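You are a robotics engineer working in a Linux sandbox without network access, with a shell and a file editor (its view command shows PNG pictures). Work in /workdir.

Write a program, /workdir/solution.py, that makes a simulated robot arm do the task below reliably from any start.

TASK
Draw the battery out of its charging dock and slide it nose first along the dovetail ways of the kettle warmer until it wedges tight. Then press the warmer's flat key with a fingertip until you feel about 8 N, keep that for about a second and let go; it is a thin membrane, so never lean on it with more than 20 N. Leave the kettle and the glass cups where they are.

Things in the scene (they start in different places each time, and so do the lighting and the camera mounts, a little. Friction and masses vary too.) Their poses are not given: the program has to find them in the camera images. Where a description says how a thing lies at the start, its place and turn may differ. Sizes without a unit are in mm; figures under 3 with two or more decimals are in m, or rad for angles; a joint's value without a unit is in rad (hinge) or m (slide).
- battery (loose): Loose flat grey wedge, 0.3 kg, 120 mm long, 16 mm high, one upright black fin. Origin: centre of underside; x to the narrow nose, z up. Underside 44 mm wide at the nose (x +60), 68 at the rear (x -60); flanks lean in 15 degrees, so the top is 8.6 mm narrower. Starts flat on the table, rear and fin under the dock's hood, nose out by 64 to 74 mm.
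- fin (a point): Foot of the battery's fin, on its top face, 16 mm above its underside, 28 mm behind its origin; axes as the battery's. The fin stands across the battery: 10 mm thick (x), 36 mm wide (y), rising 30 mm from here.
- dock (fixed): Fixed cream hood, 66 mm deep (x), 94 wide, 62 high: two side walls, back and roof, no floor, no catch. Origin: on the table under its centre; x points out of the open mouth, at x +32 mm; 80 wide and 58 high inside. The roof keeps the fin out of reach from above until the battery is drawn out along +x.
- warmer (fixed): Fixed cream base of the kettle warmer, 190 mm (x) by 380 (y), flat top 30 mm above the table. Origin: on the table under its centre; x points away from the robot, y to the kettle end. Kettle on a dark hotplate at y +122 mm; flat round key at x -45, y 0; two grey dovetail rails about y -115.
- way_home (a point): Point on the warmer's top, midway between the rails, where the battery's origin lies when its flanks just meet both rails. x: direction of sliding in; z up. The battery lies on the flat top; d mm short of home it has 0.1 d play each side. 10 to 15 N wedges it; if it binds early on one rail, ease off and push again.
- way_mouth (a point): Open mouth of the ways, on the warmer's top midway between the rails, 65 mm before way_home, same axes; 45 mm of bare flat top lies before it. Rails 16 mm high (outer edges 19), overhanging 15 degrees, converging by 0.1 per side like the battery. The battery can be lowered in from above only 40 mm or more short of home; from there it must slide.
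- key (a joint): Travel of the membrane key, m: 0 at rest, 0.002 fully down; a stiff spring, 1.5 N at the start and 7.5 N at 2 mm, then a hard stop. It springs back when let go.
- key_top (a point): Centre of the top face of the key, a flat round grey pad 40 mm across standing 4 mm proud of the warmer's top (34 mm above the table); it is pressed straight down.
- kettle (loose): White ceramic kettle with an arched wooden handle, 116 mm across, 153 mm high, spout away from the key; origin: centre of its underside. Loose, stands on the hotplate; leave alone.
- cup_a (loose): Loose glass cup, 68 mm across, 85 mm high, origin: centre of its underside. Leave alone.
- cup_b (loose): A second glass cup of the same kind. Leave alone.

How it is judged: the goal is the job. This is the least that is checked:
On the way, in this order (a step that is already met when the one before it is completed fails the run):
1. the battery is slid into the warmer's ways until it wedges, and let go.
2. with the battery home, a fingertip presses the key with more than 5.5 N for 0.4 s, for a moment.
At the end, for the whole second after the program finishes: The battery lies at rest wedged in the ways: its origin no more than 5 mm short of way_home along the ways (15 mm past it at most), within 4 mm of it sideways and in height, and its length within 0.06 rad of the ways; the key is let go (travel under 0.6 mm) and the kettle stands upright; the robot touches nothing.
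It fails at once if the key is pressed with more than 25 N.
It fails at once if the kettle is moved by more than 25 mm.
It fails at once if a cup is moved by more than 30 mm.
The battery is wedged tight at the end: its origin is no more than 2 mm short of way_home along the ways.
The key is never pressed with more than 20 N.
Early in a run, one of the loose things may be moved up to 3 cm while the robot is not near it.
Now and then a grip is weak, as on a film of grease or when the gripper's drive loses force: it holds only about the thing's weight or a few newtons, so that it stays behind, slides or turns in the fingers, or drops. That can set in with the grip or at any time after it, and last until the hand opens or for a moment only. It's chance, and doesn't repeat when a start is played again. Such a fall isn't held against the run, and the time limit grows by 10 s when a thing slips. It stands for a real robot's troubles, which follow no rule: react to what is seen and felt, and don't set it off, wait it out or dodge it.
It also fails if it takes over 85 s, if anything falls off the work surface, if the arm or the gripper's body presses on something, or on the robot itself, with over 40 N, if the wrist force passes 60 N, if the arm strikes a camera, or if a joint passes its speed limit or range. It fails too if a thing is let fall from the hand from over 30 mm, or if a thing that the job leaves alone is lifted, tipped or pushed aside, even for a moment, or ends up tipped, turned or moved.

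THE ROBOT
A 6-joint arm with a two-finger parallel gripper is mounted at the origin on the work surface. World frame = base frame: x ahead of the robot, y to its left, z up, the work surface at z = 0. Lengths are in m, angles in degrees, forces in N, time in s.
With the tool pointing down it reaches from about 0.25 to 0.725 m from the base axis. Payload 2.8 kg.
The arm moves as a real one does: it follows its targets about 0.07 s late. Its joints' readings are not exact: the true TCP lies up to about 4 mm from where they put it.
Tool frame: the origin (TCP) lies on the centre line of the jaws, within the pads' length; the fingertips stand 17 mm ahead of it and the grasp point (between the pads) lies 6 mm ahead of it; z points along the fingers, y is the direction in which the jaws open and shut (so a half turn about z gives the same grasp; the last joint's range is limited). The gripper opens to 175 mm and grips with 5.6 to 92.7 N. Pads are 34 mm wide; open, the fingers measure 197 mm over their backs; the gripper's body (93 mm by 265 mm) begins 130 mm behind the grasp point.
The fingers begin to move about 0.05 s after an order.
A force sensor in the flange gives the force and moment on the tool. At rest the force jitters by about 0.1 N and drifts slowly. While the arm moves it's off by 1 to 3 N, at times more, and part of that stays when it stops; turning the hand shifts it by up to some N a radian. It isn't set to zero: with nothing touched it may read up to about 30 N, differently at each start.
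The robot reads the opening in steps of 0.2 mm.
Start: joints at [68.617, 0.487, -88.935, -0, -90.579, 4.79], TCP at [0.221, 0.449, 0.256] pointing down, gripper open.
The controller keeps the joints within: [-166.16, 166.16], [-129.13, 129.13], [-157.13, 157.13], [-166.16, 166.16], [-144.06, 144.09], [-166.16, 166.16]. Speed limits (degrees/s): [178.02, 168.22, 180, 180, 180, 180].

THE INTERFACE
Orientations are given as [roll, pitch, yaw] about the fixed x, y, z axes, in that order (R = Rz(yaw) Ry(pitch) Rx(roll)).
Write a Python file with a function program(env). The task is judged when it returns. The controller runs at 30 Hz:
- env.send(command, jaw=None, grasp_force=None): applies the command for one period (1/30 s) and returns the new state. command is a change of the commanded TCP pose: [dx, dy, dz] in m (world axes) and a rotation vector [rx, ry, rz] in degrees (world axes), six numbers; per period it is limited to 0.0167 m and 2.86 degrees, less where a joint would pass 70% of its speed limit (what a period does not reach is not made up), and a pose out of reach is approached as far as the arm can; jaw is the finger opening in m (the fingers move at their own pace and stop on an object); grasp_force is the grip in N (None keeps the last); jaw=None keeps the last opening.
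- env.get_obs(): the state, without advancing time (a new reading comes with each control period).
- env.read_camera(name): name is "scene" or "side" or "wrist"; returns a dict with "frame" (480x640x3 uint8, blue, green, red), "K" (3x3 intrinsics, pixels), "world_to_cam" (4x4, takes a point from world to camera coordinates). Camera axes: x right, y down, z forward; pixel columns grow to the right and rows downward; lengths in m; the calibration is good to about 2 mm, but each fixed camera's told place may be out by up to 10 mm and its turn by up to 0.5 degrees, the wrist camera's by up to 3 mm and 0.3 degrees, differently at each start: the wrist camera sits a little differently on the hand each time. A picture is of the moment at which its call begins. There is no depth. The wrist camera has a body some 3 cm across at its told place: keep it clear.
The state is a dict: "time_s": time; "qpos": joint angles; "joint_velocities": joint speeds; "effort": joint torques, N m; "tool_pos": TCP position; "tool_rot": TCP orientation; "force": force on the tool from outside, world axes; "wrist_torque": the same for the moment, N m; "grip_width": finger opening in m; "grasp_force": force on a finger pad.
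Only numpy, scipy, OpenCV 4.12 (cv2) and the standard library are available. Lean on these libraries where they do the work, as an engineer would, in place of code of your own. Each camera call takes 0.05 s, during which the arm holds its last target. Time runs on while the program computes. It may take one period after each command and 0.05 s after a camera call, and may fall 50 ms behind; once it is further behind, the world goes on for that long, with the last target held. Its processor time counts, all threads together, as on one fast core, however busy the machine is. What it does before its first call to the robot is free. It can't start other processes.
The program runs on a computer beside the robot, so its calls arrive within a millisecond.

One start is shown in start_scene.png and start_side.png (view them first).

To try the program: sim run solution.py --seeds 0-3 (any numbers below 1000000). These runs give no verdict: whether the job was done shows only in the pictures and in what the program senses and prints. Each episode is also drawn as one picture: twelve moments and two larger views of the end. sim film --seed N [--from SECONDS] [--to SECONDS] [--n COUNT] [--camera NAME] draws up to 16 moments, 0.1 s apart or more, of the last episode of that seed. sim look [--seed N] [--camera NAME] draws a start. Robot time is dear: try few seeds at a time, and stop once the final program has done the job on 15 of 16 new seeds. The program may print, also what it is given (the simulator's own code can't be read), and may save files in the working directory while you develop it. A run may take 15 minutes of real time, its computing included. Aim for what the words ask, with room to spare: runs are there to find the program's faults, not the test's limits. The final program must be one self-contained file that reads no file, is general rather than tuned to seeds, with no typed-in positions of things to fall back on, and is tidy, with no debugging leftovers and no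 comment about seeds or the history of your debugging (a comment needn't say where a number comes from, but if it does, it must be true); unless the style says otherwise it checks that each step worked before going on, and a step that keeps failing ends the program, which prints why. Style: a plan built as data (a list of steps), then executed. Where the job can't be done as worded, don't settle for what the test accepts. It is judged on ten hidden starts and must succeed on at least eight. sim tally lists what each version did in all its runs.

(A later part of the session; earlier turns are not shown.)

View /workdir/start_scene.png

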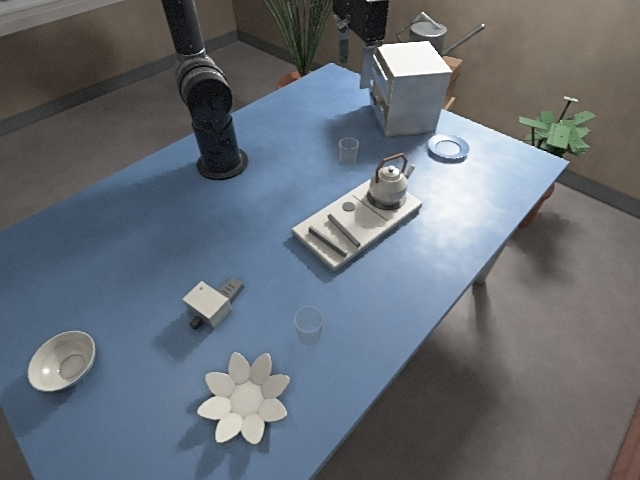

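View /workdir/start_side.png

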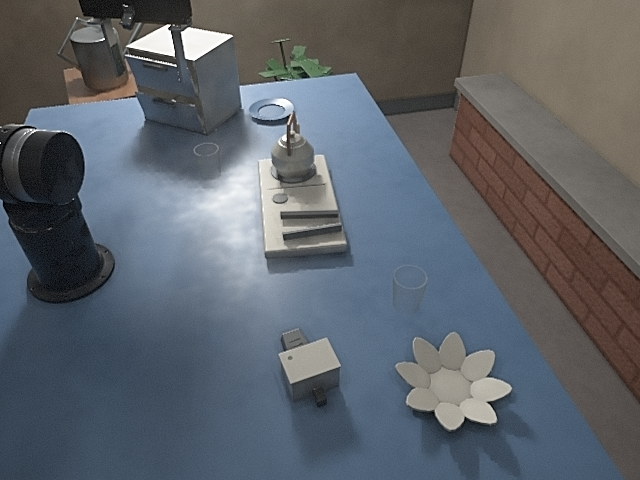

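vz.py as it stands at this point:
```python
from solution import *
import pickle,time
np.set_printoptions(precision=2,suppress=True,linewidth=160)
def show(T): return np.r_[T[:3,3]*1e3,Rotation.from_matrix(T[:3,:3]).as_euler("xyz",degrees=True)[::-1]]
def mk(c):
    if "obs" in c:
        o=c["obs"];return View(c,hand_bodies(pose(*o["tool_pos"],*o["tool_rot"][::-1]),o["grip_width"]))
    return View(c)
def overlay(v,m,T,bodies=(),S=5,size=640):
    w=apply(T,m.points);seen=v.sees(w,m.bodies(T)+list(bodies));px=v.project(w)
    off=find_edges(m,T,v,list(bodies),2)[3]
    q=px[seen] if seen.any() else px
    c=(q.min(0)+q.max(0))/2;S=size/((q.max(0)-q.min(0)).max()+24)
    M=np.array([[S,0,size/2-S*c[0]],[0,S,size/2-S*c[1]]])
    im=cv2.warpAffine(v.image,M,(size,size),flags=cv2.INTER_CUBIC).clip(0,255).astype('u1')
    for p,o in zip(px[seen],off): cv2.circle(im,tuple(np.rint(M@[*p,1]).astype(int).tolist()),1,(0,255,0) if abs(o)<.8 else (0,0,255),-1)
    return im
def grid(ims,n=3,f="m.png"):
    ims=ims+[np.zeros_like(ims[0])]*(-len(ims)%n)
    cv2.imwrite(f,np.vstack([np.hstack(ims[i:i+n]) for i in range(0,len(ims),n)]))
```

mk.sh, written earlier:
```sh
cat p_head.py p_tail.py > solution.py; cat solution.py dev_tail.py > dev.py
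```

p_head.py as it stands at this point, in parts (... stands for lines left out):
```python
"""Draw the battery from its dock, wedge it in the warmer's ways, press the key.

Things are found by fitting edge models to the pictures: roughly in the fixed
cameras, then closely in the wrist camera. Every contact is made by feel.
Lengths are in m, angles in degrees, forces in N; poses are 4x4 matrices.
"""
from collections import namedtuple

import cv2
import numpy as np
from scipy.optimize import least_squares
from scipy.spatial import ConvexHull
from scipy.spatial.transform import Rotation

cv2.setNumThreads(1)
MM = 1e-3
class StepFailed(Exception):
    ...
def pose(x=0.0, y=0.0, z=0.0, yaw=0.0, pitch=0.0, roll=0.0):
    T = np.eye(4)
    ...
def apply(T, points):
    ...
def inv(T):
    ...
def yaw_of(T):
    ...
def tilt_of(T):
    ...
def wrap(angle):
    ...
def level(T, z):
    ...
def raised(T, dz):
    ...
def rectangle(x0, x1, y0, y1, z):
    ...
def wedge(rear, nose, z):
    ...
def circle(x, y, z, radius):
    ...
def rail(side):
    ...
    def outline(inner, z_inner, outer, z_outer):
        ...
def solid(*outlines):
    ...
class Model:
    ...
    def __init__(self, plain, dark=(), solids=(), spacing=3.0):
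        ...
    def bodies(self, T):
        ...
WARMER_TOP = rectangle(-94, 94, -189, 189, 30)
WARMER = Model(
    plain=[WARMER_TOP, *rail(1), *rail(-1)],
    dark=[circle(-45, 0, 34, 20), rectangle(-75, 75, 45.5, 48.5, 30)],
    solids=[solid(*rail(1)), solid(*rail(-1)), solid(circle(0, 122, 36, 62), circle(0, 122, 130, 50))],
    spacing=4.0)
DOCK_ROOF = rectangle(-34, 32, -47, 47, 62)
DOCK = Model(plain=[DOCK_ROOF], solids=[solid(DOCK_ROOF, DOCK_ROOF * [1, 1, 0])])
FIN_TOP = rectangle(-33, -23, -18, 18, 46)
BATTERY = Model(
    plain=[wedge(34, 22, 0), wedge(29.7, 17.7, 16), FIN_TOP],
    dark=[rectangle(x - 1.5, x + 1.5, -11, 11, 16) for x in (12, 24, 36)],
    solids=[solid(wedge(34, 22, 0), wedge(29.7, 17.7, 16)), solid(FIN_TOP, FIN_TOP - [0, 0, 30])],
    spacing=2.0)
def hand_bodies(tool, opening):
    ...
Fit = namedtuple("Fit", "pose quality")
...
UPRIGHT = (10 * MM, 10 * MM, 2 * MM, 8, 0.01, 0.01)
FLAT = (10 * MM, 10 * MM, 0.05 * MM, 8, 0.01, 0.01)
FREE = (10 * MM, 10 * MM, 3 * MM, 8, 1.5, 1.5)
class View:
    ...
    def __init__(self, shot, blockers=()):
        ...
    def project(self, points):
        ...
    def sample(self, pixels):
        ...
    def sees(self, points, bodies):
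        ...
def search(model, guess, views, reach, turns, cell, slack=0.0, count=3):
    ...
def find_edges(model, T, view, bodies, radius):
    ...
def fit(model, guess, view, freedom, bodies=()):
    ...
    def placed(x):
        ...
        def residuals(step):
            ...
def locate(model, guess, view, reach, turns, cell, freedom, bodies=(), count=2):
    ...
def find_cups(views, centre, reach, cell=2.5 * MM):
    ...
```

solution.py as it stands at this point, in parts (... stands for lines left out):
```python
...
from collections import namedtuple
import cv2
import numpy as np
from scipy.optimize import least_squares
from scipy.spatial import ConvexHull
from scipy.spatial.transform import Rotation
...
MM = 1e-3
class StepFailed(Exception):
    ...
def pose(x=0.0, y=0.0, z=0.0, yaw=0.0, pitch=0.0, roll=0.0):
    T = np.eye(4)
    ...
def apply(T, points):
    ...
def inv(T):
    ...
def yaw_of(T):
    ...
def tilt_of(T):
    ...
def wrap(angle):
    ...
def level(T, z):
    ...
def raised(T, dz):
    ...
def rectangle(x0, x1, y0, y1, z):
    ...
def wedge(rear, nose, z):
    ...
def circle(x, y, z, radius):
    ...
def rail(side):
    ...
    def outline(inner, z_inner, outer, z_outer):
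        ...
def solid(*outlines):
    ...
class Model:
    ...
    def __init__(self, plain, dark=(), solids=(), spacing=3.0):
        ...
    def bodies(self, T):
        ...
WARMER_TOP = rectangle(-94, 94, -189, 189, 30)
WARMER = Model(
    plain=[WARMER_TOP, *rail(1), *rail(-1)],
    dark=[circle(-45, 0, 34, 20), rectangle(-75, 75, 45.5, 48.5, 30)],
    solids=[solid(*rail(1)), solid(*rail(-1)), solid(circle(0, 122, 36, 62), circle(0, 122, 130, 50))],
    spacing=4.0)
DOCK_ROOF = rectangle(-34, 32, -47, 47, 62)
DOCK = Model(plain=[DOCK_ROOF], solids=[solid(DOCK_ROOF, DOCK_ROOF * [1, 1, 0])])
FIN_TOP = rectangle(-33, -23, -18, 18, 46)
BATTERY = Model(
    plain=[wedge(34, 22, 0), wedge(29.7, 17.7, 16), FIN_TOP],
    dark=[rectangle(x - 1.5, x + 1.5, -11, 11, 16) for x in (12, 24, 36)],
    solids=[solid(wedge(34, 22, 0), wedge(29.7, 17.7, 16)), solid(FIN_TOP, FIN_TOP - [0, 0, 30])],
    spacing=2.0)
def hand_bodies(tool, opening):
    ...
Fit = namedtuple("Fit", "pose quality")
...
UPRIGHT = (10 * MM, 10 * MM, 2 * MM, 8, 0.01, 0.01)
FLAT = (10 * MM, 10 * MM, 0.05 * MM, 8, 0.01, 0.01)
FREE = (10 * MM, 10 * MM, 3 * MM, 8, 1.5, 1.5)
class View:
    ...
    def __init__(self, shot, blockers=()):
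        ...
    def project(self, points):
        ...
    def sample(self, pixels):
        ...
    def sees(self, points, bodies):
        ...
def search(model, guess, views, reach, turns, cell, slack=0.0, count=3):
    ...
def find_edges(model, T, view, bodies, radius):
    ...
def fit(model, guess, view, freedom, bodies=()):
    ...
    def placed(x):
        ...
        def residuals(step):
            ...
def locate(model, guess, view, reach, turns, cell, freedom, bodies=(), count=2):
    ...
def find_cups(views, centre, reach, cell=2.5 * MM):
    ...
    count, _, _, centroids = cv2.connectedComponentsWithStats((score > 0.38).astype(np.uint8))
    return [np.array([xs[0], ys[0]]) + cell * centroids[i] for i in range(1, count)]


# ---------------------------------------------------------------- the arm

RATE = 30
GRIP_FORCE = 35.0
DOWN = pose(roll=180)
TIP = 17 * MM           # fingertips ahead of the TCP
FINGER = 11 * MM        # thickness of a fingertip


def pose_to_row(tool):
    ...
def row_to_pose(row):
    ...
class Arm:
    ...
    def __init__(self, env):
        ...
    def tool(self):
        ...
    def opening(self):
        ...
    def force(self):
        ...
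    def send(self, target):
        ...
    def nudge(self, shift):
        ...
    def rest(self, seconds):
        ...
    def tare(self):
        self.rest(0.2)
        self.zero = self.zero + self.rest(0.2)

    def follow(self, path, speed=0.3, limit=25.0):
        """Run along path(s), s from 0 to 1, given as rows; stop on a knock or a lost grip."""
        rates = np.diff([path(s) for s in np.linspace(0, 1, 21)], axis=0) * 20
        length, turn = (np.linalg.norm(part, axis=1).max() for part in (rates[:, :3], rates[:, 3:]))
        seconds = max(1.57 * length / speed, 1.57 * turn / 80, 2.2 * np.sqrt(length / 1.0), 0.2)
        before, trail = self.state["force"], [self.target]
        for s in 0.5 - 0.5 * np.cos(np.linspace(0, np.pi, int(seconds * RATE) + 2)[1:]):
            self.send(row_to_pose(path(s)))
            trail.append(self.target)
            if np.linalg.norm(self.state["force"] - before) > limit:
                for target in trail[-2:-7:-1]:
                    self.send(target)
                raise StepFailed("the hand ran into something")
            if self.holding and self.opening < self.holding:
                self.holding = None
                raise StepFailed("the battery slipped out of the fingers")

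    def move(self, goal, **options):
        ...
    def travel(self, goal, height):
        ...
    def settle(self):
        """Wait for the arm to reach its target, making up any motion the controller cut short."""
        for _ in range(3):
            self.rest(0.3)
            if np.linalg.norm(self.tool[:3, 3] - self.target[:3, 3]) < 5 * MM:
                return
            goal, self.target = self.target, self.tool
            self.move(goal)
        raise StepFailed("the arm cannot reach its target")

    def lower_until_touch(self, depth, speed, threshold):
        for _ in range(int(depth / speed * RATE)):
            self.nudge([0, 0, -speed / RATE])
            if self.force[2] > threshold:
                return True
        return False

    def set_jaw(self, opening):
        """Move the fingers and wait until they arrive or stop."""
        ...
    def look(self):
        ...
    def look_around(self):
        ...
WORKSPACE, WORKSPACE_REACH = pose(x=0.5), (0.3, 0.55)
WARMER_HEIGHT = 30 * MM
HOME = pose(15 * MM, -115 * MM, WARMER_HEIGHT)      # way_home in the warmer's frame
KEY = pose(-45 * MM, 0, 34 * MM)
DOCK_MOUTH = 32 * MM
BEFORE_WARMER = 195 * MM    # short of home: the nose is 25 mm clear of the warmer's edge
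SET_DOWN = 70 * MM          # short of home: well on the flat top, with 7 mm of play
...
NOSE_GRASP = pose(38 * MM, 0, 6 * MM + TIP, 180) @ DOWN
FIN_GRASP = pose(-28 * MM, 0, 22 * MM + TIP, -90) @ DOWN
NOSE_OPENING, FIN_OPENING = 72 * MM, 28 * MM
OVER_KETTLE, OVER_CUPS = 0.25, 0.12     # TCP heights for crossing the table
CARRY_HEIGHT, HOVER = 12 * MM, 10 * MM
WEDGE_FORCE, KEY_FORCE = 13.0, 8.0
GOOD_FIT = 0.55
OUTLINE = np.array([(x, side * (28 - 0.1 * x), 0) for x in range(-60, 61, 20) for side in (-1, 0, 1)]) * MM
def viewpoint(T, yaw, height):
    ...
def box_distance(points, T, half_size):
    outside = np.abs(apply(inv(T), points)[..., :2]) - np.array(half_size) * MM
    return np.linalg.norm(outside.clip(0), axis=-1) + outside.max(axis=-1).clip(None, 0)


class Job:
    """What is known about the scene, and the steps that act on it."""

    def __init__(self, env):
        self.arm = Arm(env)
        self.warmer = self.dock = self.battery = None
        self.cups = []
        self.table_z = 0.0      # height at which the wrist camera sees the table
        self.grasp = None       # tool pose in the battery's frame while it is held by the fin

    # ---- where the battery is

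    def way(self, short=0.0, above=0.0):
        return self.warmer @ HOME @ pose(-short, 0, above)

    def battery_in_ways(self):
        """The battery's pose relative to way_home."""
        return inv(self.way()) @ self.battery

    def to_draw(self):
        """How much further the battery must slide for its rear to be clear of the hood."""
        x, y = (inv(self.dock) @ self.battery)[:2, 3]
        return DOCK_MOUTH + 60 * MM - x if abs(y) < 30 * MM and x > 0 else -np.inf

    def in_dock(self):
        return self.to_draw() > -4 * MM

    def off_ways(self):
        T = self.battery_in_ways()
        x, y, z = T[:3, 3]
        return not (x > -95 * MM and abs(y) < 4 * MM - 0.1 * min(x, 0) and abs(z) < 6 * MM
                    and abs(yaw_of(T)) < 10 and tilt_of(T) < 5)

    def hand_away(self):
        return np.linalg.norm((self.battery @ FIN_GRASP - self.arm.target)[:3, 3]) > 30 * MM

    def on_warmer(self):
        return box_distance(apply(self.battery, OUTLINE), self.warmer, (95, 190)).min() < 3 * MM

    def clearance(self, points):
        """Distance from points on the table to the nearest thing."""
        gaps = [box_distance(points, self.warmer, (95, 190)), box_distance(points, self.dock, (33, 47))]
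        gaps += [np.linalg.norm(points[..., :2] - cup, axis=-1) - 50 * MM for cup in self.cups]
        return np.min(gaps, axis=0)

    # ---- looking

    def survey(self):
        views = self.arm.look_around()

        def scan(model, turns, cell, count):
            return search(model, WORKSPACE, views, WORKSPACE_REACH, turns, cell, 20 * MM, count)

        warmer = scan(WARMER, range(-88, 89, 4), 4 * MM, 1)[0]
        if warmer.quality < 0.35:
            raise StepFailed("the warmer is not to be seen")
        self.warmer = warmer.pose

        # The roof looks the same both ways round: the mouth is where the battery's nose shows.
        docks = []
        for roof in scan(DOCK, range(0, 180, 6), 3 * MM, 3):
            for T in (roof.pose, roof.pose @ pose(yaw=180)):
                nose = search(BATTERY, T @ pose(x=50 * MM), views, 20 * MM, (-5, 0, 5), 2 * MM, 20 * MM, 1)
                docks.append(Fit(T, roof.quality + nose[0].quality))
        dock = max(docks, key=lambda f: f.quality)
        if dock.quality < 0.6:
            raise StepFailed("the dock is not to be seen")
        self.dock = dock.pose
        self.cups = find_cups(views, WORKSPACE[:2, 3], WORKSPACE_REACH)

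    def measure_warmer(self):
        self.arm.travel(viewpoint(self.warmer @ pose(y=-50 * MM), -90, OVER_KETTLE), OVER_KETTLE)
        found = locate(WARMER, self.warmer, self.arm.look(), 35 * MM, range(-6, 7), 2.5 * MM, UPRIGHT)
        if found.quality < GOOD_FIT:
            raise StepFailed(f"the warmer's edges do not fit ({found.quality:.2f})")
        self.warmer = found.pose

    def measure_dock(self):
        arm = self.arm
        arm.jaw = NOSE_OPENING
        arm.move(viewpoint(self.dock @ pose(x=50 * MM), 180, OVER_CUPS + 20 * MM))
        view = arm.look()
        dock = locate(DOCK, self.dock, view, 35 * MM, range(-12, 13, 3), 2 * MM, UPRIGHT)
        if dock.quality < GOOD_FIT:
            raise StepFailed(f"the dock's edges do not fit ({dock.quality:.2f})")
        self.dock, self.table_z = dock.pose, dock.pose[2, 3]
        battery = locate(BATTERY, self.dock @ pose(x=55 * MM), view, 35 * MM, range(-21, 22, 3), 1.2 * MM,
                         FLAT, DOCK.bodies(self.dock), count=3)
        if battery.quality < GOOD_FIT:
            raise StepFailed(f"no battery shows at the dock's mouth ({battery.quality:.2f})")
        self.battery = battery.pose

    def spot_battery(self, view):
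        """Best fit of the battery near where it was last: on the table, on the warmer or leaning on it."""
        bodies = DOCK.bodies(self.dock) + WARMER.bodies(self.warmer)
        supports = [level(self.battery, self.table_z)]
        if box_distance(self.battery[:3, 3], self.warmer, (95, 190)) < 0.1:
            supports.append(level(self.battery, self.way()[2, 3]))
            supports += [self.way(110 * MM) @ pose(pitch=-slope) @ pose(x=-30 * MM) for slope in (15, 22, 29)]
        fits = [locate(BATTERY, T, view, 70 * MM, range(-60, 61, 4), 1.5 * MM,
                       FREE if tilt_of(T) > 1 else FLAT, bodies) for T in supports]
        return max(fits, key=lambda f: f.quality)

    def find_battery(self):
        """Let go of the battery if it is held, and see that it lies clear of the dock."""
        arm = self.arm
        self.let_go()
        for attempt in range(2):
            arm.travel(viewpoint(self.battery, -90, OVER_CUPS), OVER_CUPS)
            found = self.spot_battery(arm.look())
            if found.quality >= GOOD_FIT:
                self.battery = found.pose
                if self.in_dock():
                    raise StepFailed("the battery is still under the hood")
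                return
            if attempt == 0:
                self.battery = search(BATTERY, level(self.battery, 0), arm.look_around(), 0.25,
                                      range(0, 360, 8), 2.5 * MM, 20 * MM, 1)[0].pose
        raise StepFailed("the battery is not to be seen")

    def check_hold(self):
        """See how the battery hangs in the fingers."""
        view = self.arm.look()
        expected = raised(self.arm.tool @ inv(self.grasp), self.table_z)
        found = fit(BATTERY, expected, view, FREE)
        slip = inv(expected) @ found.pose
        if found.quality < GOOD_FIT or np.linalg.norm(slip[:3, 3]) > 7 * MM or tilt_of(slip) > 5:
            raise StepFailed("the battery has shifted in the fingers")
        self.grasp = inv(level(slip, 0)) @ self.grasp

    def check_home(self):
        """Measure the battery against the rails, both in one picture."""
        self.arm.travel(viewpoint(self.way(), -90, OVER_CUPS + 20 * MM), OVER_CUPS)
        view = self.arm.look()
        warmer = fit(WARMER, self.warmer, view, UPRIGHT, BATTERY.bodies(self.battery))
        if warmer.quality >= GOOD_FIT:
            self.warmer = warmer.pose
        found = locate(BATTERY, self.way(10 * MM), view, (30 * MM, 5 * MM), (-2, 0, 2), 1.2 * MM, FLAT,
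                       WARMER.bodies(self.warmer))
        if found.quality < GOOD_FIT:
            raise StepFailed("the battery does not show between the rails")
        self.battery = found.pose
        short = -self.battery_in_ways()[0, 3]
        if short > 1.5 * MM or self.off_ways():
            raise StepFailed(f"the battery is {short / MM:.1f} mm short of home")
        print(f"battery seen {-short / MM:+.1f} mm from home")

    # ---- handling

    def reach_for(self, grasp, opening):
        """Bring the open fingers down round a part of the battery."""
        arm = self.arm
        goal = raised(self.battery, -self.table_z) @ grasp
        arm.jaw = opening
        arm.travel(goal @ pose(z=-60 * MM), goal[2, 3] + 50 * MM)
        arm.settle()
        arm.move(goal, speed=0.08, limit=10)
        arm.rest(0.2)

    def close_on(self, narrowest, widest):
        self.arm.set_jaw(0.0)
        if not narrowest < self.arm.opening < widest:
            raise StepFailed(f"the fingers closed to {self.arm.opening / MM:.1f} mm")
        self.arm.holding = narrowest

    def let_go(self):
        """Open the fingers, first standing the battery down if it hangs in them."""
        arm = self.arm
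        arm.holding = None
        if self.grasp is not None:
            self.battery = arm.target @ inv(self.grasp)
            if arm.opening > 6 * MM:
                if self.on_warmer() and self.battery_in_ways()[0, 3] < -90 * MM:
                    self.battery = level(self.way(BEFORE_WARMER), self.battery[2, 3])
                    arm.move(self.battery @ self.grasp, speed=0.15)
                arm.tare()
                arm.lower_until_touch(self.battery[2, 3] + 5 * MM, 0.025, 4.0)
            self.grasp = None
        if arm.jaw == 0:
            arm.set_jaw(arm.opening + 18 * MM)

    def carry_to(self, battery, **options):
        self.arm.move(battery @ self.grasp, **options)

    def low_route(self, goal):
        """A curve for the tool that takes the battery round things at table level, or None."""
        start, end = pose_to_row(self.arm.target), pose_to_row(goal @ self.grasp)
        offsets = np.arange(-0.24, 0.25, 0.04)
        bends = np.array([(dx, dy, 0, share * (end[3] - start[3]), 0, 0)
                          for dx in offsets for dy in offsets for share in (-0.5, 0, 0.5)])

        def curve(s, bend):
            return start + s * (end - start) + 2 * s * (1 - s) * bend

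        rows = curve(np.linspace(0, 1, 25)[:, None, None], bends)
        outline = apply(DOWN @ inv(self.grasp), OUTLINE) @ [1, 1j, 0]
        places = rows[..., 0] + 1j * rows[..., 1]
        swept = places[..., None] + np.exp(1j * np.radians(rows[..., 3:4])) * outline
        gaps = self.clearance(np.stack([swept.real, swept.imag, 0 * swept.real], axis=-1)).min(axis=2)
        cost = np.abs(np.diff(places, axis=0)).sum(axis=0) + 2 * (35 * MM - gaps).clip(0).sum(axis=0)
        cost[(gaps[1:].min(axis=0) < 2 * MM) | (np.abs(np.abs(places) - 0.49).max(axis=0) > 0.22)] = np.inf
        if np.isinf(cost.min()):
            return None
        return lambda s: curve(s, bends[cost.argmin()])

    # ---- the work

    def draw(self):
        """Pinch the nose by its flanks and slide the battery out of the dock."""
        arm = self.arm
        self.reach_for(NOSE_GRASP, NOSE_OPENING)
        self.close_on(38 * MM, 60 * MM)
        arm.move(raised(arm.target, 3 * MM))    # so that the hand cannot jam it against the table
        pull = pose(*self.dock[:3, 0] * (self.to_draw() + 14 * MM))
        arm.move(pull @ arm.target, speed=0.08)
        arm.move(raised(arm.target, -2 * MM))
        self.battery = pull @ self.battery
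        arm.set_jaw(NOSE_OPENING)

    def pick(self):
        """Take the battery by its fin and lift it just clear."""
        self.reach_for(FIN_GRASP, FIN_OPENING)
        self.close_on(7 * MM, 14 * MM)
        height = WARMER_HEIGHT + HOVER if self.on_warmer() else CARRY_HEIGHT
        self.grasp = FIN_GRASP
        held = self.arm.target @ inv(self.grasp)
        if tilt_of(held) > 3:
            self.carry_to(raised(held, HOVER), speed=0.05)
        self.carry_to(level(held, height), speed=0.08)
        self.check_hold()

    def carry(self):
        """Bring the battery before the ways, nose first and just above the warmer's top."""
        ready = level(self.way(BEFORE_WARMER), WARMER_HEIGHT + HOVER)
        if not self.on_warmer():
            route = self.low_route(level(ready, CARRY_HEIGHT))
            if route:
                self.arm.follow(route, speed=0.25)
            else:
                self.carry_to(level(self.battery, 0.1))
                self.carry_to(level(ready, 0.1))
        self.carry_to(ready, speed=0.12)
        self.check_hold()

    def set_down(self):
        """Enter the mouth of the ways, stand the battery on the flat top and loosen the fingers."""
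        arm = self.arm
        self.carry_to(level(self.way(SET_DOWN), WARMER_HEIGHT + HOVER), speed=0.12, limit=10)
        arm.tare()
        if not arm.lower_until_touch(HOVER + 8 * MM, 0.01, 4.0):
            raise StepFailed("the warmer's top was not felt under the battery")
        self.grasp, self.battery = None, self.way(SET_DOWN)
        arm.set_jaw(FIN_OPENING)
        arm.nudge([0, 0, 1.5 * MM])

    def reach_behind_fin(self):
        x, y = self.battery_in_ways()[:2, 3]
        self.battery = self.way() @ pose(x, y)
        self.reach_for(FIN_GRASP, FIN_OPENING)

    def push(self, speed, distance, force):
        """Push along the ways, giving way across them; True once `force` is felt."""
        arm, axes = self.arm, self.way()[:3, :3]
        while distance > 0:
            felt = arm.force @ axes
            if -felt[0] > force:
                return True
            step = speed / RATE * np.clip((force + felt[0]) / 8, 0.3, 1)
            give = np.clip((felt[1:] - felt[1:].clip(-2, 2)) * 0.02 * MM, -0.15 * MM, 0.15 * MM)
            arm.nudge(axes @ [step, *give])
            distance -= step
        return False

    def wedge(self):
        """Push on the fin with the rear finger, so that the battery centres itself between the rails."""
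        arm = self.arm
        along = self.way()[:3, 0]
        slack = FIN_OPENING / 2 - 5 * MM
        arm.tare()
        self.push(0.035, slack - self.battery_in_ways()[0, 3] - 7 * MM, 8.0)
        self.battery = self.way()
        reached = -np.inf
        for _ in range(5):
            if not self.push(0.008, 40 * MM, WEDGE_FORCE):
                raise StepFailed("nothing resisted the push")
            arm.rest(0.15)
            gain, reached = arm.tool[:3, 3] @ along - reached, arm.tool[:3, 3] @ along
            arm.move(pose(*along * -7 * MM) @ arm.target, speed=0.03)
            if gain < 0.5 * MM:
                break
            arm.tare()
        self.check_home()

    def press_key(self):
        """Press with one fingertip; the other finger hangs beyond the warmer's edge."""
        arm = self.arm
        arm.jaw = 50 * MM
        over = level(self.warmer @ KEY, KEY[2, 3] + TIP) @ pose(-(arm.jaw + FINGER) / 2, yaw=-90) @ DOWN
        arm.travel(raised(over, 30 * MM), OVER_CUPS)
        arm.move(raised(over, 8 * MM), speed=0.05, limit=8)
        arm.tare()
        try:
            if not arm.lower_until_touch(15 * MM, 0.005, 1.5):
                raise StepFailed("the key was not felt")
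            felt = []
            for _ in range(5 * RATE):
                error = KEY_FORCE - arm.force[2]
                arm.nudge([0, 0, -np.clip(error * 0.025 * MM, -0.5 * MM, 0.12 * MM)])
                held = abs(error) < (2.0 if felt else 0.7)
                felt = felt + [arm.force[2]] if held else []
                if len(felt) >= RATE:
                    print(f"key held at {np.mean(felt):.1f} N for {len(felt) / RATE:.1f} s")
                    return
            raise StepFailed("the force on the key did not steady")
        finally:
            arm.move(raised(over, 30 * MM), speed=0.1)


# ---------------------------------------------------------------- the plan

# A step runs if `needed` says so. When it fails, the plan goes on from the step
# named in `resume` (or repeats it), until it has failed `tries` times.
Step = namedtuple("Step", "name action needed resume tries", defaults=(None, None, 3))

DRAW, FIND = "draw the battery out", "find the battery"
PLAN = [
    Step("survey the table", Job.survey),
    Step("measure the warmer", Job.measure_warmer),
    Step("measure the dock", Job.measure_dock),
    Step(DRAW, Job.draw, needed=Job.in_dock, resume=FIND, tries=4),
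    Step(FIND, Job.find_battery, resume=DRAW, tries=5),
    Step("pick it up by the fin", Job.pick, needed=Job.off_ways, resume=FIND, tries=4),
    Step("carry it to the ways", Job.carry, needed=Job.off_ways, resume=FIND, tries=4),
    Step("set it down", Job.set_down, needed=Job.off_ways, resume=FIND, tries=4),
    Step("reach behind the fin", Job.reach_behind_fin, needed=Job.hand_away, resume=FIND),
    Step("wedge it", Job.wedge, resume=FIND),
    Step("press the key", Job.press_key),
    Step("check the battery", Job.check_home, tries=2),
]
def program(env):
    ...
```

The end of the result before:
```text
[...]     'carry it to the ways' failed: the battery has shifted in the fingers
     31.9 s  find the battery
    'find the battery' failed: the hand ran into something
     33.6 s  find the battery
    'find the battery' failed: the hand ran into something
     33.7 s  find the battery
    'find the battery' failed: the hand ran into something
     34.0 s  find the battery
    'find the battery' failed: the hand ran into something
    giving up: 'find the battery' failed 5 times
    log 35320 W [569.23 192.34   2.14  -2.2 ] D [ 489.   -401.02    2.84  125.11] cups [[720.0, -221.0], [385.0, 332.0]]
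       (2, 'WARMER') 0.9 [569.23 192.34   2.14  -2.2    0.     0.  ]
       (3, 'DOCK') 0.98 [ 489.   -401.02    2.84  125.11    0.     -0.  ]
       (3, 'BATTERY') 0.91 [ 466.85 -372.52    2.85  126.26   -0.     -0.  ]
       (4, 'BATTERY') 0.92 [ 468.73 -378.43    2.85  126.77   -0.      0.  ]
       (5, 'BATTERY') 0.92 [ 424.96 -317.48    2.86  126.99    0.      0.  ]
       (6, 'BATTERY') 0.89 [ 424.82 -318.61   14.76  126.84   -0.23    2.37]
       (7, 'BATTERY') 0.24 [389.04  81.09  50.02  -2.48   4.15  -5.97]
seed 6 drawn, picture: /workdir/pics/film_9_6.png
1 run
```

```bash
cd /workdir; cat > tr.py <<'E'
from vz import *
import sys
S=np.array(pickle.load(open(f"data/log_{sys.argv[1]}.pkl","rb"))["steps"]);off=S[0,4:7]-S[0,1:4]
S=S[(S[:,0]>=float(sys.argv[2]))&(S[:,0]<=float(sys.argv[3]))]
for r in S[::int(sys.argv[4])]: print(f"{r[0]:.2f}",(r[1:4]+off)*1e3,(r[4:7]-r[1:4]-off)*1e3,r[7:10]-S[0,7:10],round(r[10]*1e3,1),round(r[11],1))
E
python3 tr.py 28875 9 10.8 2; echo; python3 tr.py 28875 17.3 19.8 3; echo;python3 tr.py 35320 9 10.8 2; echo;  python3 tr.py 35320 30.5 35 2; sim film --seed 6 --from 30 --to 35 --n 12 --camera wrist
```

```text
9.01 [ 481.62 -304.8    25.87] [-0.24 -0.36  2.47] [0. 0. 0.] 72.0 0.0
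9.07 [ 481.62 -304.8    24.08] [-0.25 -0.35  1.71] [0.34 0.13 0.23] 72.0 0.0
9.14 [ 481.62 -304.8    23.17] [-0.23 -0.36  0.9 ] [0.5  0.27 0.44] 72.0 0.0
9.21 [ 481.62 -304.8    23.06] [-0.22 -0.37  0.18] [0.59 0.51 0.37] 72.0 0.0
9.28 [ 481.62 -304.8    23.06] [-0.14 -0.41  0.11] [0.75 0.15 0.94] 72.0 0.0
9.34 [ 481.62 -304.8    23.06] [-0.14 -0.41  0.1 ] [0.51 0.32 0.59] 72.0 0.0
9.41 [ 481.62 -304.8    23.06] [-0.11 -0.41  0.11] [0.38 0.02 0.53] 72.0 0.0
9.47 [ 481.62 -304.8    23.06] [-0.06 -0.3   0.1 ] [0.23 0.1  0.58] 66.5 0.0
9.54 [ 481.62 -304.8    23.06] [ 0.   -0.19  0.1 ] [ 0.38 -0.08  0.62] 52.5 0.0
9.61 [ 481.62 -304.8    23.06] [ 0.12 -0.18  0.05] [-0.38  0.63 -0.54] 45.8 33.4
9.68 [ 481.62 -304.8    23.06] [ 0.14 -0.18  0.05] [ 0.23  0.4  -1.37] 45.8 33.3
9.74 [ 481.62 -304.8    23.21] [ 0.15 -0.17 -0.1 ] [ 0.35 -0.12 -1.39] 45.8 33.3
9.81 [ 481.62 -304.8    24.22] [ 0.14 -0.17 -1.12] [-0.01  0.44 -1.01] 45.8 33.3
9.88 [ 481.62 -304.8    25.49] [ 0.14 -0.16 -2.39] [ 0.23  0.23 -1.42] 45.8 33.3
9.94 [ 481.62 -304.8    26.06] [-0.13 -0.   -2.88] [ 0.71 -0.03 -2.16] 45.8 33.4
10.01 [ 481.81 -304.42   26.06] [-0.87 -0.04 -2.52] [ 0.52 -0.23 -1.99] 45.8 33.3
10.07 [ 482.37 -303.28   26.06] [-1.4  -0.75 -2.07] [ 0.02 -0.97 -2.  ] 45.8 33.3
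10.14 [ 483.29 -301.41   26.06] [-1.69 -1.65 -1.55] [ 0.51 -0.21 -2.66] 45.8 33.3
10.21 [ 484.54 -298.87   26.06] [-1.68 -2.5  -0.95] [ 0.02 -0.56 -2.49] 45.8 33.3
10.28 [ 486.09 -295.71   26.06] [-1.46 -3.28 -0.31] [-0.27 -0.92 -3.92] 45.8 33.2
10.34 [ 487.9  -292.02   26.06] [-1.02 -3.79  1.1 ] [-1.06  3.56 15.96] 42.7 35.7
10.41 [ 489.93 -287.9    26.06] [-0.57 -4.39  2.23] [-2.21  3.04 16.78] 41.2 35.8
10.47 [ 492.12 -283.45   26.06] [-0.13 -4.98  2.99] [-2.28  3.2  16.75] 39.8 35.9
10.54 [ 494.41 -278.79   26.06] [ 0.31 -5.42  3.55] [-2.18  2.47 17.66] 38.5 35.9
10.61 [ 495.58 -276.41   26.06] [ 1.57 -3.2   3.77] [-2.51  4.11 17.49] 37.3 36.0
10.68 [ 495.58 -276.41   26.06] [ 2.54 -0.17  3.27] [1.72 0.86 0.79] 42.5 0.0
10.74 [ 495.58 -276.41   26.06] [1.94 0.53 2.62] [ 0.16 -0.12 -0.03] 52.3 0.0

17.30 [ 488.55 -301.32   23.07] [0.17 0.14 0.06] [0. 0. 0.] 72.0 0.0
17.40 [ 488.55 -301.32   23.07] [0.18 0.14 0.07] [-0.51 -0.08  0.12] 72.0 0.0
17.50 [ 488.55 -301.32   23.07] [0.18 0.15 0.06] [-0.09 -0.03 -0.09] 60.0 0.0
17.60 [ 488.55 -301.32   23.07] [ 0.25  0.01 -0.  ] [ 0.48 -0.42 -3.07] 45.6 33.4
17.70 [ 488.55 -301.32   23.07] [0.25 0.01 0.02] [-0.32 -0.33 -2.8 ] 45.6 33.4
17.80 [ 488.55 -301.32   24.23] [ 0.25  0.01 -1.14] [-0.24 -0.32 -2.52] 45.6 33.4
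17.90 [ 488.55 -301.32   25.92] [ 0.23  0.02 -2.83] [ 0.33 -0.43 -2.71] 45.6 33.4
18.00 [ 488.75 -300.91   26.07] [-0.79 -0.1  -2.54] [-0.05 -0.44 -2.91] 45.6 33.3
18.10 [ 489.78 -298.81   26.07] [-1.58 -1.38 -1.83] [-0.33 -0.66 -2.86] 45.6 33.3
18.20 [ 491.63 -295.05   26.07] [-1.72 -2.69 -0.96] [-1.1  -1.36 -1.92] 45.6 33.3
18.30 [ 494.17 -289.89   26.07] [-1.4  -3.77 -0.04] [-1.46 -0.49 -3.55] 45.6 33.3
18.40 [ 497.22 -283.68   26.07] [-0.83 -4.62  0.86] [-0.59 -1.08 -2.57] 45.6 33.2
18.50 [ 500.58 -276.85   26.07] [-0.92 -4.83  1.04] [ 0.76 -1.85 -3.21] 45.6 33.2
18.60 [ 504.01 -269.86   26.07] [-1.44 -4.53  0.68] [ 0.71 -0.26 -3.36] 45.6 33.2
18.70 [ 507.29 -263.18   26.07] [-1.65 -4.09  0.46] [ 0.37  0.55 -3.3 ] 45.6 33.2
18.80 [ 510.2  -257.28   26.07] [-1.52 -3.49  0.38] [-0.18 -0.11 -3.07] 45.6 33.2
18.90 [ 512.52 -252.55   26.07] [-1.22 -2.69  0.33] [-0.54  0.06 -3.14] 45.6 33.2
19.00 [ 514.11 -249.32   26.07] [-0.81 -1.74  0.29] [-0.3   0.12 -3.58] 45.6 33.3
19.10 [ 514.85 -247.81   26.07] [-0.3  -0.67  0.29] [-0.21 -0.27 -3.41] 45.6 33.3
19.20 [ 514.9  -247.7    25.69] [0.04 0.05 0.67] [-0.57 -0.16 -2.94] 45.6 33.2
19.30 [ 514.9  -247.7    24.45] [-0.22  0.15  1.7 ] [-0.08 -0.4  -2.94] 45.6 33.3
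19.40 [ 514.9  -247.7    24.07] [-0.31  0.19  1.63] [-0.65 -0.25 -2.72] 45.6 33.3
19.50 [ 514.9  -247.7    24.07] [ 0.17 -0.    1.6 ] [-0.1  -0.66 -0.29] 57.7 0.0
19.60 [ 514.9  -247.7    24.07] [ 0.4 -0.1  1.6] [ 0.06 -0.54 -0.15] 70.1 0.0
19.70 [ 514.9  -247.7    24.07] [ 0.42 -0.12  1.39] [ 0.11 -0.39  0.01] 71.7 0.0
19.80 [ 514.9 -247.7   24.6] [ 0.3  -0.06  0.37] [ 0.77 -0.06  0.6 ] 72.0 0.0

9.02 [ 444.29 -341.76   27.09] [-0.04 -0.09  2.86] [0. 0. 0.] 72.0 0.0
9.08 [ 444.29 -341.76   24.88] [-0.05 -0.08  2.12] [-0.16 -0.91 -0.61] 72.0 0.0
9.15 [ 444.29 -341.76   23.52] [-0.06 -0.09  1.32] [-1.18 -1.04 -0.72] 72.0 0.0
9.22 [ 444.29 -341.76   23.07] [-0.05 -0.09  0.51] [-0.6  -1.86 -1.21] 72.0 0.0
9.28 [ 444.29 -341.76   23.07] [-0.01 -0.12  0.1 ] [-1.15 -1.75 -1.15] 72.0 0.0
9.35 [ 444.29 -341.76   23.07] [ 0.04 -0.15  0.12] [-0.46 -1.72 -1.03] 72.0 0.0
9.42 [ 444.29 -341.76   23.07] [ 0.04 -0.15  0.11] [-0.57 -1.93 -0.93] 72.0 0.0
9.48 [ 444.29 -341.76   23.07] [ 0.04 -0.15  0.12] [-0.27 -1.74 -1.07] 71.1 0.0
9.55 [ 444.29 -341.76   23.07] [ 0.04 -0.15  0.12] [-1.06 -1.66 -0.86] 60.0 0.0
9.62 [ 444.29 -341.76   23.07] [ 0.04 -0.15  0.11] [-1.62 -3.82 -1.76] 45.6 35.4
9.68 [ 444.29 -341.76   23.07] [ 0.04 -0.14  0.09] [-0.53 -1.53 -1.98] 45.3 33.5
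9.75 [ 444.29 -341.76   23.07] [ 0.05 -0.14  0.11] [-0.83 -2.06 -2.29] 45.3 33.5
9.82 [ 444.29 -341.76   23.63] [ 0.04 -0.14 -0.47] [-0.74 -1.7  -2.38] 45.3 33.5
9.88 [ 444.29 -341.76   24.9 ] [ 0.08 -0.15 -1.5 ] [-3.08  3.14 15.9 ] 44.8 36.1
9.95 [ 444.29 -341.76   25.92] [-0.04 -0.09 -2.2 ] [-3.07  2.34 15.23] 44.5 36.0
10.02 [ 444.23 -341.68   26.07] [-0.32  0.05 -1.82] [-2.9   2.88 16.1 ] 43.8 36.0
10.08 [ 443.78 -341.05   26.07] [ 0.12 -0.57 -1.4 ] [-3.3   3.71 16.07] 43.4 36.1
10.15 [ 442.9  -339.79   26.07] [ 0.95 -1.76 -0.72] [-2.67  4.91 15.36] 43.0 36.0
10.22 [ 441.59 -337.93   26.07] [ 1.61 -3.07 -0.14] [ 1.34  4.83 16.74] 42.5 36.0
10.28 [ 439.9  -335.52   26.07] [ 1.6  -4.07  0.24] [ 0.75  4.09 17.48] 41.9 36.2
10.35 [ 437.85 -332.61   26.07] [ 1.83 -4.79  0.42] [ 0.38  4.78 16.83] 41.2 36.2
10.42 [ 435.5  -329.27   26.07] [ 2.13 -5.31  0.51] [-0.37  4.06 17.47] 40.6 36.2
10.48 [ 432.9  -325.57   26.07] [ 2.32 -5.66  0.54] [ 0.47  5.16 17.74] 39.8 36.2
10.55 [ 430.1  -321.59   26.07] [ 2.42 -5.9   0.54] [ 0.37  4.19 17.79] 38.8 36.2
10.62 [ 427.17 -317.42   26.07] [ 2.45 -6.06  0.54] [-0.29  2.72 18.01] 37.8 36.2
10.68 [ 427.17 -317.42   26.07] [-0.29 -2.39  0.49] [-1.53 -1.57 -1.44] 37.8 0.0
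10.75 [ 427.17 -317.42   26.07] [-1.47 -1.14 -0.22] [-1.82 -1.56 -0.85] 48.6 0.0

30.52 [352.06  76.78  51.06] [-1.32 -1.45  0.13] [0. 0. 0.] 9.9 35.0
30.58 [353.14  78.35  51.06] [-1.17 -1.24  0.14] [-0.46  0.17  0.13] 9.9 35.0
30.65 [354.14  79.73  51.06] [-1.05 -1.09  0.14] [-0.01  0.08 -0.99] 9.9 35.0
30.72 [355.03  80.93  51.06] [-0.86 -1.04  0.17] [ 0.33  0.29 -1.48] 9.9 35.0
30.78 [355.81  81.94  51.06] [-0.71 -0.91  0.18] [ 0.69  0.18 -0.68] 9.9 35.0
30.85 [356.48  82.77  51.06] [-0.58 -0.79  0.18] [ 0.74  0.52 -0.7 ] 9.9 35.0
30.92 [357.02  83.44  51.06] [-0.43 -0.65  0.19] [ 0.63 -0.35 -0.42] 9.9 35.0
30.98 [357.43  83.93  51.06] [-0.3  -0.51  0.19] [ 0.47  0.42 -0.4 ] 9.9 35.0
31.05 [357.71  84.26  51.06] [-0.16 -0.37  0.2 ] [ 0.24  0.56 -0.14] 9.9 35.0
31.12 [357.84  84.43  51.06] [-0.03 -0.22  0.2 ] [ 0.08  0.33 -0.32] 9.9 35.0
31.18 [357.86  84.45  51.53] [ 0.09 -0.09 -0.27] [-0.26  0.05 -0.01] 9.9 35.0
31.25 [357.86  84.45  55.16] [ 0.5   0.08 -3.53] [-0.59  0.51 -1.36] 9.9 35.0
31.32 [357.86  84.45  61.43] [ 0.33  0.02 -7.44] [-0.27  0.79 -2.05] 9.9 35.0
31.38 [357.86  84.45  68.68] [-0.36 -0.23 -8.81] [-0.65  0.1  -2.49] 9.9 35.0
31.45 [357.86  84.45  74.95] [ 0.18 -0.05 -7.1 ] [0.22 0.78 0.15] 9.9 35.0
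31.52 [357.86  84.45  78.58] [ 1.15  0.3  -3.33] [-0.94 -1.29 -0.15] 9.9 35.0
31.58 [357.86  84.45  79.06] [1.93 0.44 0.71] [-0.14 -0.66  2.61] 11.2 0.0
31.65 [357.86  84.45  79.06] [1.89 0.4  1.66] [0.19 0.21 1.88] 11.7 0.0
31.72 [357.86  84.45  79.06] [1.66 0.32 1.65] [0.43 0.37 1.33] 11.9 0.0
31.78 [357.86  84.45  79.06] [1.6  0.3  1.66] [0.28 0.1  1.96] 12.1 0.0
31.85 [357.86  84.45  79.06] [1.56 0.28 1.66] [0.2  0.42 1.44] 6.7 0.0
31.97 [357.86  84.45  79.06] [1.49 0.26 1.66] [0.19 0.49 1.62] 0.5 0.0
32.03 [357.86  84.45  79.06] [1.47 0.25 1.65] [0.24 0.49 1.39] 0.5 0.0
32.10 [357.86  84.45  79.06] [1.34 0.2  1.53] [0.42 0.6  2.28] 0.5 0.0
32.17 [357.86  84.45  79.06] [1.06 0.1  1.25] [0.1  0.26 2.16] 0.5 0.0
32.23 [357.86  84.45  79.06] [0.8  0.01 0.93] [0.48 0.16 1.98] 0.5 0.0
32.30 [357.86  84.45  79.06] [ 0.61 -0.06  0.68] [-0.15  0.34  2.24] 0.5 0.0
32.37 [357.86  84.45  77.39] [ 0.31 -0.17  1.99] [ 0.37 -0.02  3.48] 0.5 0.0
32.43 [357.86  84.45  75.72] [-0.81 -0.57  2.33] [-0.23  0.24  2.88] 0.5 0.0
32.50 [357.86  84.45  74.06] [-1.17 -0.7   2.04] [0.3  0.27 2.59] 0.5 0.0
32.57 [357.86  84.45  72.39] [-0.93 -0.61  1.79] [0.16 0.43 2.31] 0.5 0.0
32.63 [357.86  84.45  70.72] [-0.67 -0.52  1.72] [0.42 0.99 2.69] 0.5 0.0
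32.70 [357.86  84.45  69.06] [-0.43 -0.43  1.73] [0.52 0.32 1.81] 0.5 0.0
32.77 [357.86  84.45  67.39] [-0.25 -0.36  1.76] [0.6  0.42 2.06] 0.5 0.0
32.83 [357.86  84.45  65.72] [-0.13 -0.33  1.76] [0.45 1.47 2.5 ] 0.5 0.0
32.90 [357.86  84.45  64.06] [-0.04 -0.29  1.78] [0.68 1.16 2.16] 0.5 0.0
32.97 [357.86  84.45  62.39] [ 0.04 -0.28  2.11] [-4.74  0.78 31.9 ] 0.5 14.5
33.03 [357.86  84.45  62.39] [-0.14 -0.27  2.  ] [-14.26   1.22  49.9 ] 1.3 23.7
33.10 [357.86  84.45  62.39] [-0.03 -0.18  2.02] [-8.3   1.   45.35] 11.7 21.6
33.17 [357.86  84.45  62.39] [-0.06 -0.16  2.01] [-10.59   0.31  47.29] 16.8 22.5
33.23 [357.86  84.45  62.39] [-0.07 -0.16  2.01] [-10.72   0.29  47.37] 17.9 22.6
33.30 [357.86  84.45  62.39] [-0.08 -0.15  2.01] [-10.81   0.7   47.62] 18.3 22.6
33.37 [357.86  84.45  62.39] [-0.08 -0.16  2.01] [-10.33   0.58  47.42] 18.3 22.6
33.43 [357.86  84.45  64.58] [-0.07 -0.15 -0.18] [-10.61   0.2   46.  ] 18.4 22.0
33.50 [357.86  84.45  70.83] [ 0.03 -0.11 -6.09] [1.49 0.18 2.86] 18.4 0.7
33.57 [357.86  84.45  64.58] [-0.3  -0.21  1.26] [1.27 0.83 3.19] 18.4 0.0
33.63 [357.86  84.45  62.39] [ 0.04 -0.09  2.51] [-0.37  0.66  2.68] 18.4 0.0
33.70 [357.86  84.45  62.39] [ 0.16 -0.08  2.01] [-7.18  0.91 44.15] 18.4 21.0
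33.77 [357.86  84.45  64.58] [ 0.18 -0.08 -0.16] [-7.08  0.78 42.07] 18.4 19.9
33.83 [357.86  84.45  70.83] [ 0.09 -0.08 -6.09] [1.39 0.1  2.28] 18.4 0.5
33.90 [357.86  84.45  64.58] [-0.27 -0.21  1.34] [2.07 0.71 3.68] 18.4 0.0
33.97 [357.86  84.45  62.39] [ 0.08 -0.07  2.64] [0.88 0.41 2.77] 18.4 0.0
34.03 [357.86  84.45  62.39] [ 0.27 -0.04  2.02] [-5.95  0.85 42.25] 18.4 19.8
picture: /workdir/pics/part_1_6.png
```

```bash
cd /workdir; python3 - <<'E'
def rep(a,b):
    global s
    assert s.count(a)==1,a
    s=s.replace(a,b)
s=open('p_tail.py').read()
rep("GRIP_FORCE = 35.0","GRIP_FORCE = 25.0")
rep('''            if np.linalg.norm(self.state["force"] - before) > limit:
''','''            # Leaving a contact changes the force too, but towards its zero.
            if min(np.linalg.norm(self.state["force"] - before), np.linalg.norm(self.force)) > limit:
''')
rep('''        """Wait for the arm to reach its target, making up any motion the controller cut short."""
        for _ in range(3):
            self.rest(0.3)
''','''        """Come to rest in free space and zero the force, making up any motion that was cut short."""
        for _ in range(3):
            self.tare()
''')
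rep('''        self.rest(0.2)
        self.zero''','''        self.rest(0.17)
        self.zero''')
rep("self.zero + self.rest(0.2)","self.zero + self.rest(0.17)")
rep('''            if self.holding and self.opening < self.holding:
                self.holding = None
                raise StepFailed("the battery slipped out of the fingers")
''','''            self.check_grip()

    def check_grip(self):
        if self.holding and self.opening < self.holding:
            self.holding = None
            raise StepFailed("the battery slipped in the fingers")
''')
rep('''                return True
        return False

    def set_jaw''','''                return True
            self.check_grip()
        return False

    def set_jaw''')
rep("self.arm.holding = narrowest","self.arm.holding = self.arm.opening - 2.5 * MM")
a=s.index("    def let_go(");b=s.index("    def carry_to(")
s=s[:a]+'''    def let_go(self):
        """Open the fingers, first standing the battery down if it still hangs in them."""
        arm, grasp, self.grasp = self.arm, self.grasp, None
        if grasp is not None:
            self.battery = arm.target @ inv(grasp)
            with suppress(StepFailed):
                if arm.holding and self.on_warmer() and self.battery_in_ways()[0, 3] < -90 * MM:
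                    arm.move(level(self.way(BEFORE_WARMER), self.battery[2, 3]) @ grasp, speed=0.15)
                if arm.holding:
                    arm.tare()
                    arm.check_grip()
                    if arm.lower_until_touch(self.battery[2, 3] + 4 * MM, 0.012, 4.5):
                        arm.nudge([0, 0, 1.5 * MM])
            self.battery = arm.target @ inv(grasp)
        if arm.jaw == 0:
            arm.set_jaw(max(FIN_OPENING, arm.opening + 18 * MM))

'''+s[b:]
rep('''            arm.travel(viewpoint(self.battery, -90, OVER_CUPS), OVER_CUPS)
''','''            arm.travel(viewpoint(self.battery, 180 if self.in_dock() else -90, OVER_CUPS), OVER_CUPS)
''')
rep("resume=FIND, tries=4),\n    Step(FIND, Job.find_battery, resume=DRAW, tries=5)","resume=FIND, tries=5),\n    Step(FIND, Job.find_battery, resume=DRAW, tries=6)")
rep('needed=Job.off_ways, resume=FIND, tries=4),\n    Step("carry','needed=Job.off_ways, resume=FIND, tries=5),\n    Step("carry')
open('p_tail.py','w').write(s)
s=open('p_head.py').read()
rep("from collections import namedtuple\n","from collections import namedtuple\nfrom contextlib import suppress\n")
open('p_head.py','w').write(s)
E
sh mk.sh
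(cat dev.py hook.py; echo 'CASES=[(lambda x,y,z: abs(y)<.01 and z>-0.012,4,0.0115),(lambda x,y,z: x>-0.10 and abs(y)<.01 and z>0,15,0.03)]') > dropB.py
sim run dropB.py --seeds 6;  sim run dev.py --seeds 7-9
```

```text
seed 6: ran (58.72 s, 2.05 s of it while the program computed)
  peaks (forces smoothed over 0.04 s; joint_speed as a share of its limit): {'wrist_N': 14.22, 'joint_speed': 0.48}
  printed:
      0.0 s  survey the table
      0.0 s  measure the warmer
      3.9 s  measure the dock
      7.1 s  draw the battery out
     12.1 s  find the battery
     14.9 s  pick it up by the fin
     18.2 s  carry it to the ways
       >> test release at -0.195 -0.0 -0.01
    'carry it to the ways' failed: the battery slipped in the fingers
     23.7 s  find the battery
     25.5 s  pick it up by the fin
     29.4 s  carry it to the ways
     30.9 s  set it down
    'set it down' failed: the battery slipped in the fingers
     31.3 s  find the battery
     33.0 s  pick it up by the fin
     36.7 s  carry it to the ways
     38.1 s  set it down
       >> test release at -0.099 0.0 0.008
     40.9 s  wedge it
    battery seen -0.5 mm from home
     49.4 s  press the key
    key held at 7.9 N for 1.0 s
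     55.7 s  check the battery
    battery seen -0.5 mm from home
    done
    log 35320 W [569.02 191.09   2.47  -2.21] D [ 489.   -401.03    2.82  125.11] cups [[720.0, -221.0], [385.0, 332.0]]
       (2, 'WARMER') 0.89 [569.24 192.36   2.12  -2.21   0.     0.  ]
       (3, 'DOCK') 0.98 [ 489.   -401.03    2.82  125.11    0.     -0.  ]
       (3, 'BATTERY') 0.91 [ 466.85 -372.51    2.83  126.29   -0.     -0.  ]
       (4, 'BATTERY') 0.92 [ 427.55 -317.72    2.84  126.52    0.      0.  ]
       (5, 'BATTERY') 0.88 [ 427.36 -318.85   14.74  126.38   -0.22    2.12]
       (6, 'BATTERY') 0.77 [383.81  84.35   2.83  -3.95  -0.    -0.  ]
       (7, 'BATTERY') 0.77 [382.76  84.43  16.15  -4.    -0.23  -0.58]
       (8, 'BATTERY') 0.91 [385.07  85.22  47.17  -1.44   3.81   0.93]
       (9, 'BATTERY') 0.74 [386.36  83.68   2.83  -2.71  -0.    -0.  ]
       (10, 'BATTERY') 0.82 [385.26  83.91  16.    -2.7    0.11  -0.44]
       (11, 'BATTERY') 0.9 [385.2   85.13  46.88  -1.55   3.64   0.4 ]
       (12, 'WARMER') 0.82 [569.02 191.1    2.39  -2.21   0.     0.  ]
       (12, 'BATTERY') 0.93 [579.1   75.54  32.44  -2.23  -0.     0.  ]
       (13, 'WARMER') 0.89 [569.02 191.09   2.47  -2.21  -0.     0.  ]
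       (13, 'BATTERY') 0.95 [579.04  75.53  32.52  -2.23  -0.     0.  ]
seed 6 drawn, picture: /workdir/pics/film_10_6.png
1 run
seed 7: ran (47.22 s, 0.53 s of it while the program computed)
  peaks (forces smoothed over 0.04 s; joint_speed as a share of its limit): {'wrist_N': 14.28, 'joint_speed': 0.46}
  printed:
      0.0 s  survey the table
      0.0 s  measure the warmer
      3.7 s  measure the dock
      7.3 s  draw the battery out
     12.3 s  find the battery
     15.1 s  pick it up by the fin
     18.4 s  carry it to the ways
     25.9 s  set it down
     29.5 s  wedge it
    battery seen -0.4 mm from home
     38.1 s  press the key
    key held at 8.0 N for 1.0 s
     44.2 s  check the battery
    battery seen -0.4 mm from home
    done
    log 23249 W [509.75 231.33   0.78  -5.51] D [ 544.96 -463.03    2.5    72.22] cups [[700.0, -256.0], [294.0, 345.0]]
       (2, 'WARMER') 0.9 [509.81 232.77   0.18  -5.5    0.     0.  ]
       (3, 'DOCK') 0.97 [ 544.96 -463.03    2.5    72.22    0.     -0.  ]
       (3, 'BATTERY') 0.85 [ 557.09 -426.35    2.51   72.47   -0.     -0.  ]
       (4, 'BATTERY') 0.88 [ 576.92 -362.33    2.51   72.48   -0.     -0.  ]
       (5, 'BATTERY') 0.91 [ 576.79 -361.3    12.68   72.64   -1.52   -0.4 ]
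       (6, 'BATTERY') 0.93 [319.67 136.86  44.7   -5.04   2.87   0.11]
       (7, 'WARMER') 0.85 [509.75 231.35   0.72  -5.5   -0.     0.  ]
       (7, 'BATTERY') 0.94 [513.27 115.53  30.79  -5.57  -0.     0.  ]
       (8, 'WARMER') 0.87 [509.75 231.33   0.78  -5.51  -0.    -0.  ]
       (8, 'BATTERY') 0.96 [513.26 115.57  30.85  -5.68  -0.    -0.  ]
seed 8: ran (44.53 s, 0.47 s of it while the program computed)
  peaks (forces smoothed over 0.04 s; joint_speed as a share of its limit): {'wrist_N': 13.82, 'joint_speed': 0.46}
  printed:
      0.0 s  survey the table
      0.0 s  measure the warmer
      3.4 s  measure the dock
      6.7 s  draw the battery out
     11.6 s  find the battery
     14.4 s  pick it up by the fin
     17.7 s  carry it to the ways
     23.0 s  set it down
     26.5 s  wedge it
    battery seen -0.2 mm from home
     35.4 s  press the key
    key held at 7.7 N for 1.0 s
     41.5 s  check the battery
    battery seen -0.3 mm from home
    done
    log 16112 W [579.18 151.54   0.83   7.09] D [ 363.18 -429.84    1.06   51.86] cups [[737.0, -303.0], [565.0, 301.0], [392.0, 335.0]]
       (2, 'WARMER') 0.81 [578.78 152.22   0.46   7.08  -0.     0.  ]
       (3, 'DOCK') 0.97 [ 363.18 -429.84    1.06   51.86    0.     -0.  ]
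       (3, 'BATTERY') 0.97 [ 387.61 -400.62    1.06   51.45   -0.      0.  ]
       (4, 'BATTERY') 0.95 [ 426.67 -346.44    1.08   51.71   -0.     -0.  ]
       (5, 'BATTERY') 0.88 [ 427.08 -346.19   14.01   51.74    0.33   -1.08]
       (6, 'BATTERY') 0.97 [415.02  16.31  44.67   7.23   2.65  -1.14]
       (7, 'WARMER') 0.87 [579.09 151.42   0.34   7.1   -0.    -0.  ]
       (7, 'BATTERY') 0.93 [607.9   39.46  30.42   7.03  -0.    -0.  ]
       (8, 'WARMER') 0.9 [579.18 151.54   0.83   7.09  -0.    -0.01]
       (8, 'BATTERY') 0.94 [607.93  39.43  30.91   7.06  -0.    -0.01]
seed 9: ran (52.15 s, 0.62 s of it while the program computed)
  peaks (forces smoothed over 0.04 s; joint_speed as a share of its limit): {'wrist_N': 14.17, 'joint_speed': 0.45}
  printed:
      0.0 s  survey the table
      0.0 s  measure the warmer
      3.4 s  measure the dock
      7.0 s  draw the battery out
    'draw the battery out' failed: the battery slipped in the fingers
     10.3 s  find the battery
    'find the battery' failed: the battery is still under the hood
     12.0 s  draw the battery out
     16.9 s  find the battery
     19.7 s  pick it up by the fin
     23.0 s  carry it to the ways
     30.7 s  set it down
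     34.3 s  wedge it
    battery seen -0.2 mm from home
     43.0 s  press the key
    key held at 7.7 N for 1.0 s
     49.2 s  check the battery
    battery seen -0.2 mm from home
    done
    log 28434 W [552.64 200.43   1.08   6.95] D [ 516.39 -464.19    1.33   50.87] cups [[679.0, -259.0], [345.0, 335.0]]
       (2, 'WARMER') 0.92 [552.54 201.1    0.75   6.98  -0.     0.  ]
       (3, 'DOCK') 0.97 [ 516.39 -464.19    1.33   50.87    0.     -0.  ]
       (3, 'BATTERY') 0.87 [ 538.29 -435.46    1.34   52.05   -0.     -0.  ]
       (4, 'BATTERY') 0.93 [ 536.36 -435.91    1.35   52.56   -0.     -0.  ]
       (5, 'BATTERY') 0.87 [ 580.61 -381.82    1.37   53.75    0.     -0.  ]
       (6, 'BATTERY') 0.88 [ 579.27 -382.83   13.47   53.84   -0.84   -0.72]
       (7, 'BATTERY') 0.82 [388.95  65.62  44.75   6.96   0.03  -0.68]
       (8, 'WARMER') 0.83 [552.61 200.41   0.99   6.97  -0.    -0.  ]
       (8, 'BATTERY') 0.94 [581.2   88.19  31.03   6.97  -0.    -0.  ]
       (9, 'WARMER') 0.83 [552.64 200.43   1.08   6.95  -0.    -0.  ]
       (9, 'BATTERY') 0.94 [581.22  88.21  31.12   7.04  -0.    -0.  ]
seed 7 drawn, picture: /workdir/pics/film_13_7.png
seed 8 drawn, picture: /workdir/pics/film_13_8.png
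seed 9 drawn, picture: /workdir/pics/film_13_9.png
3 run
```

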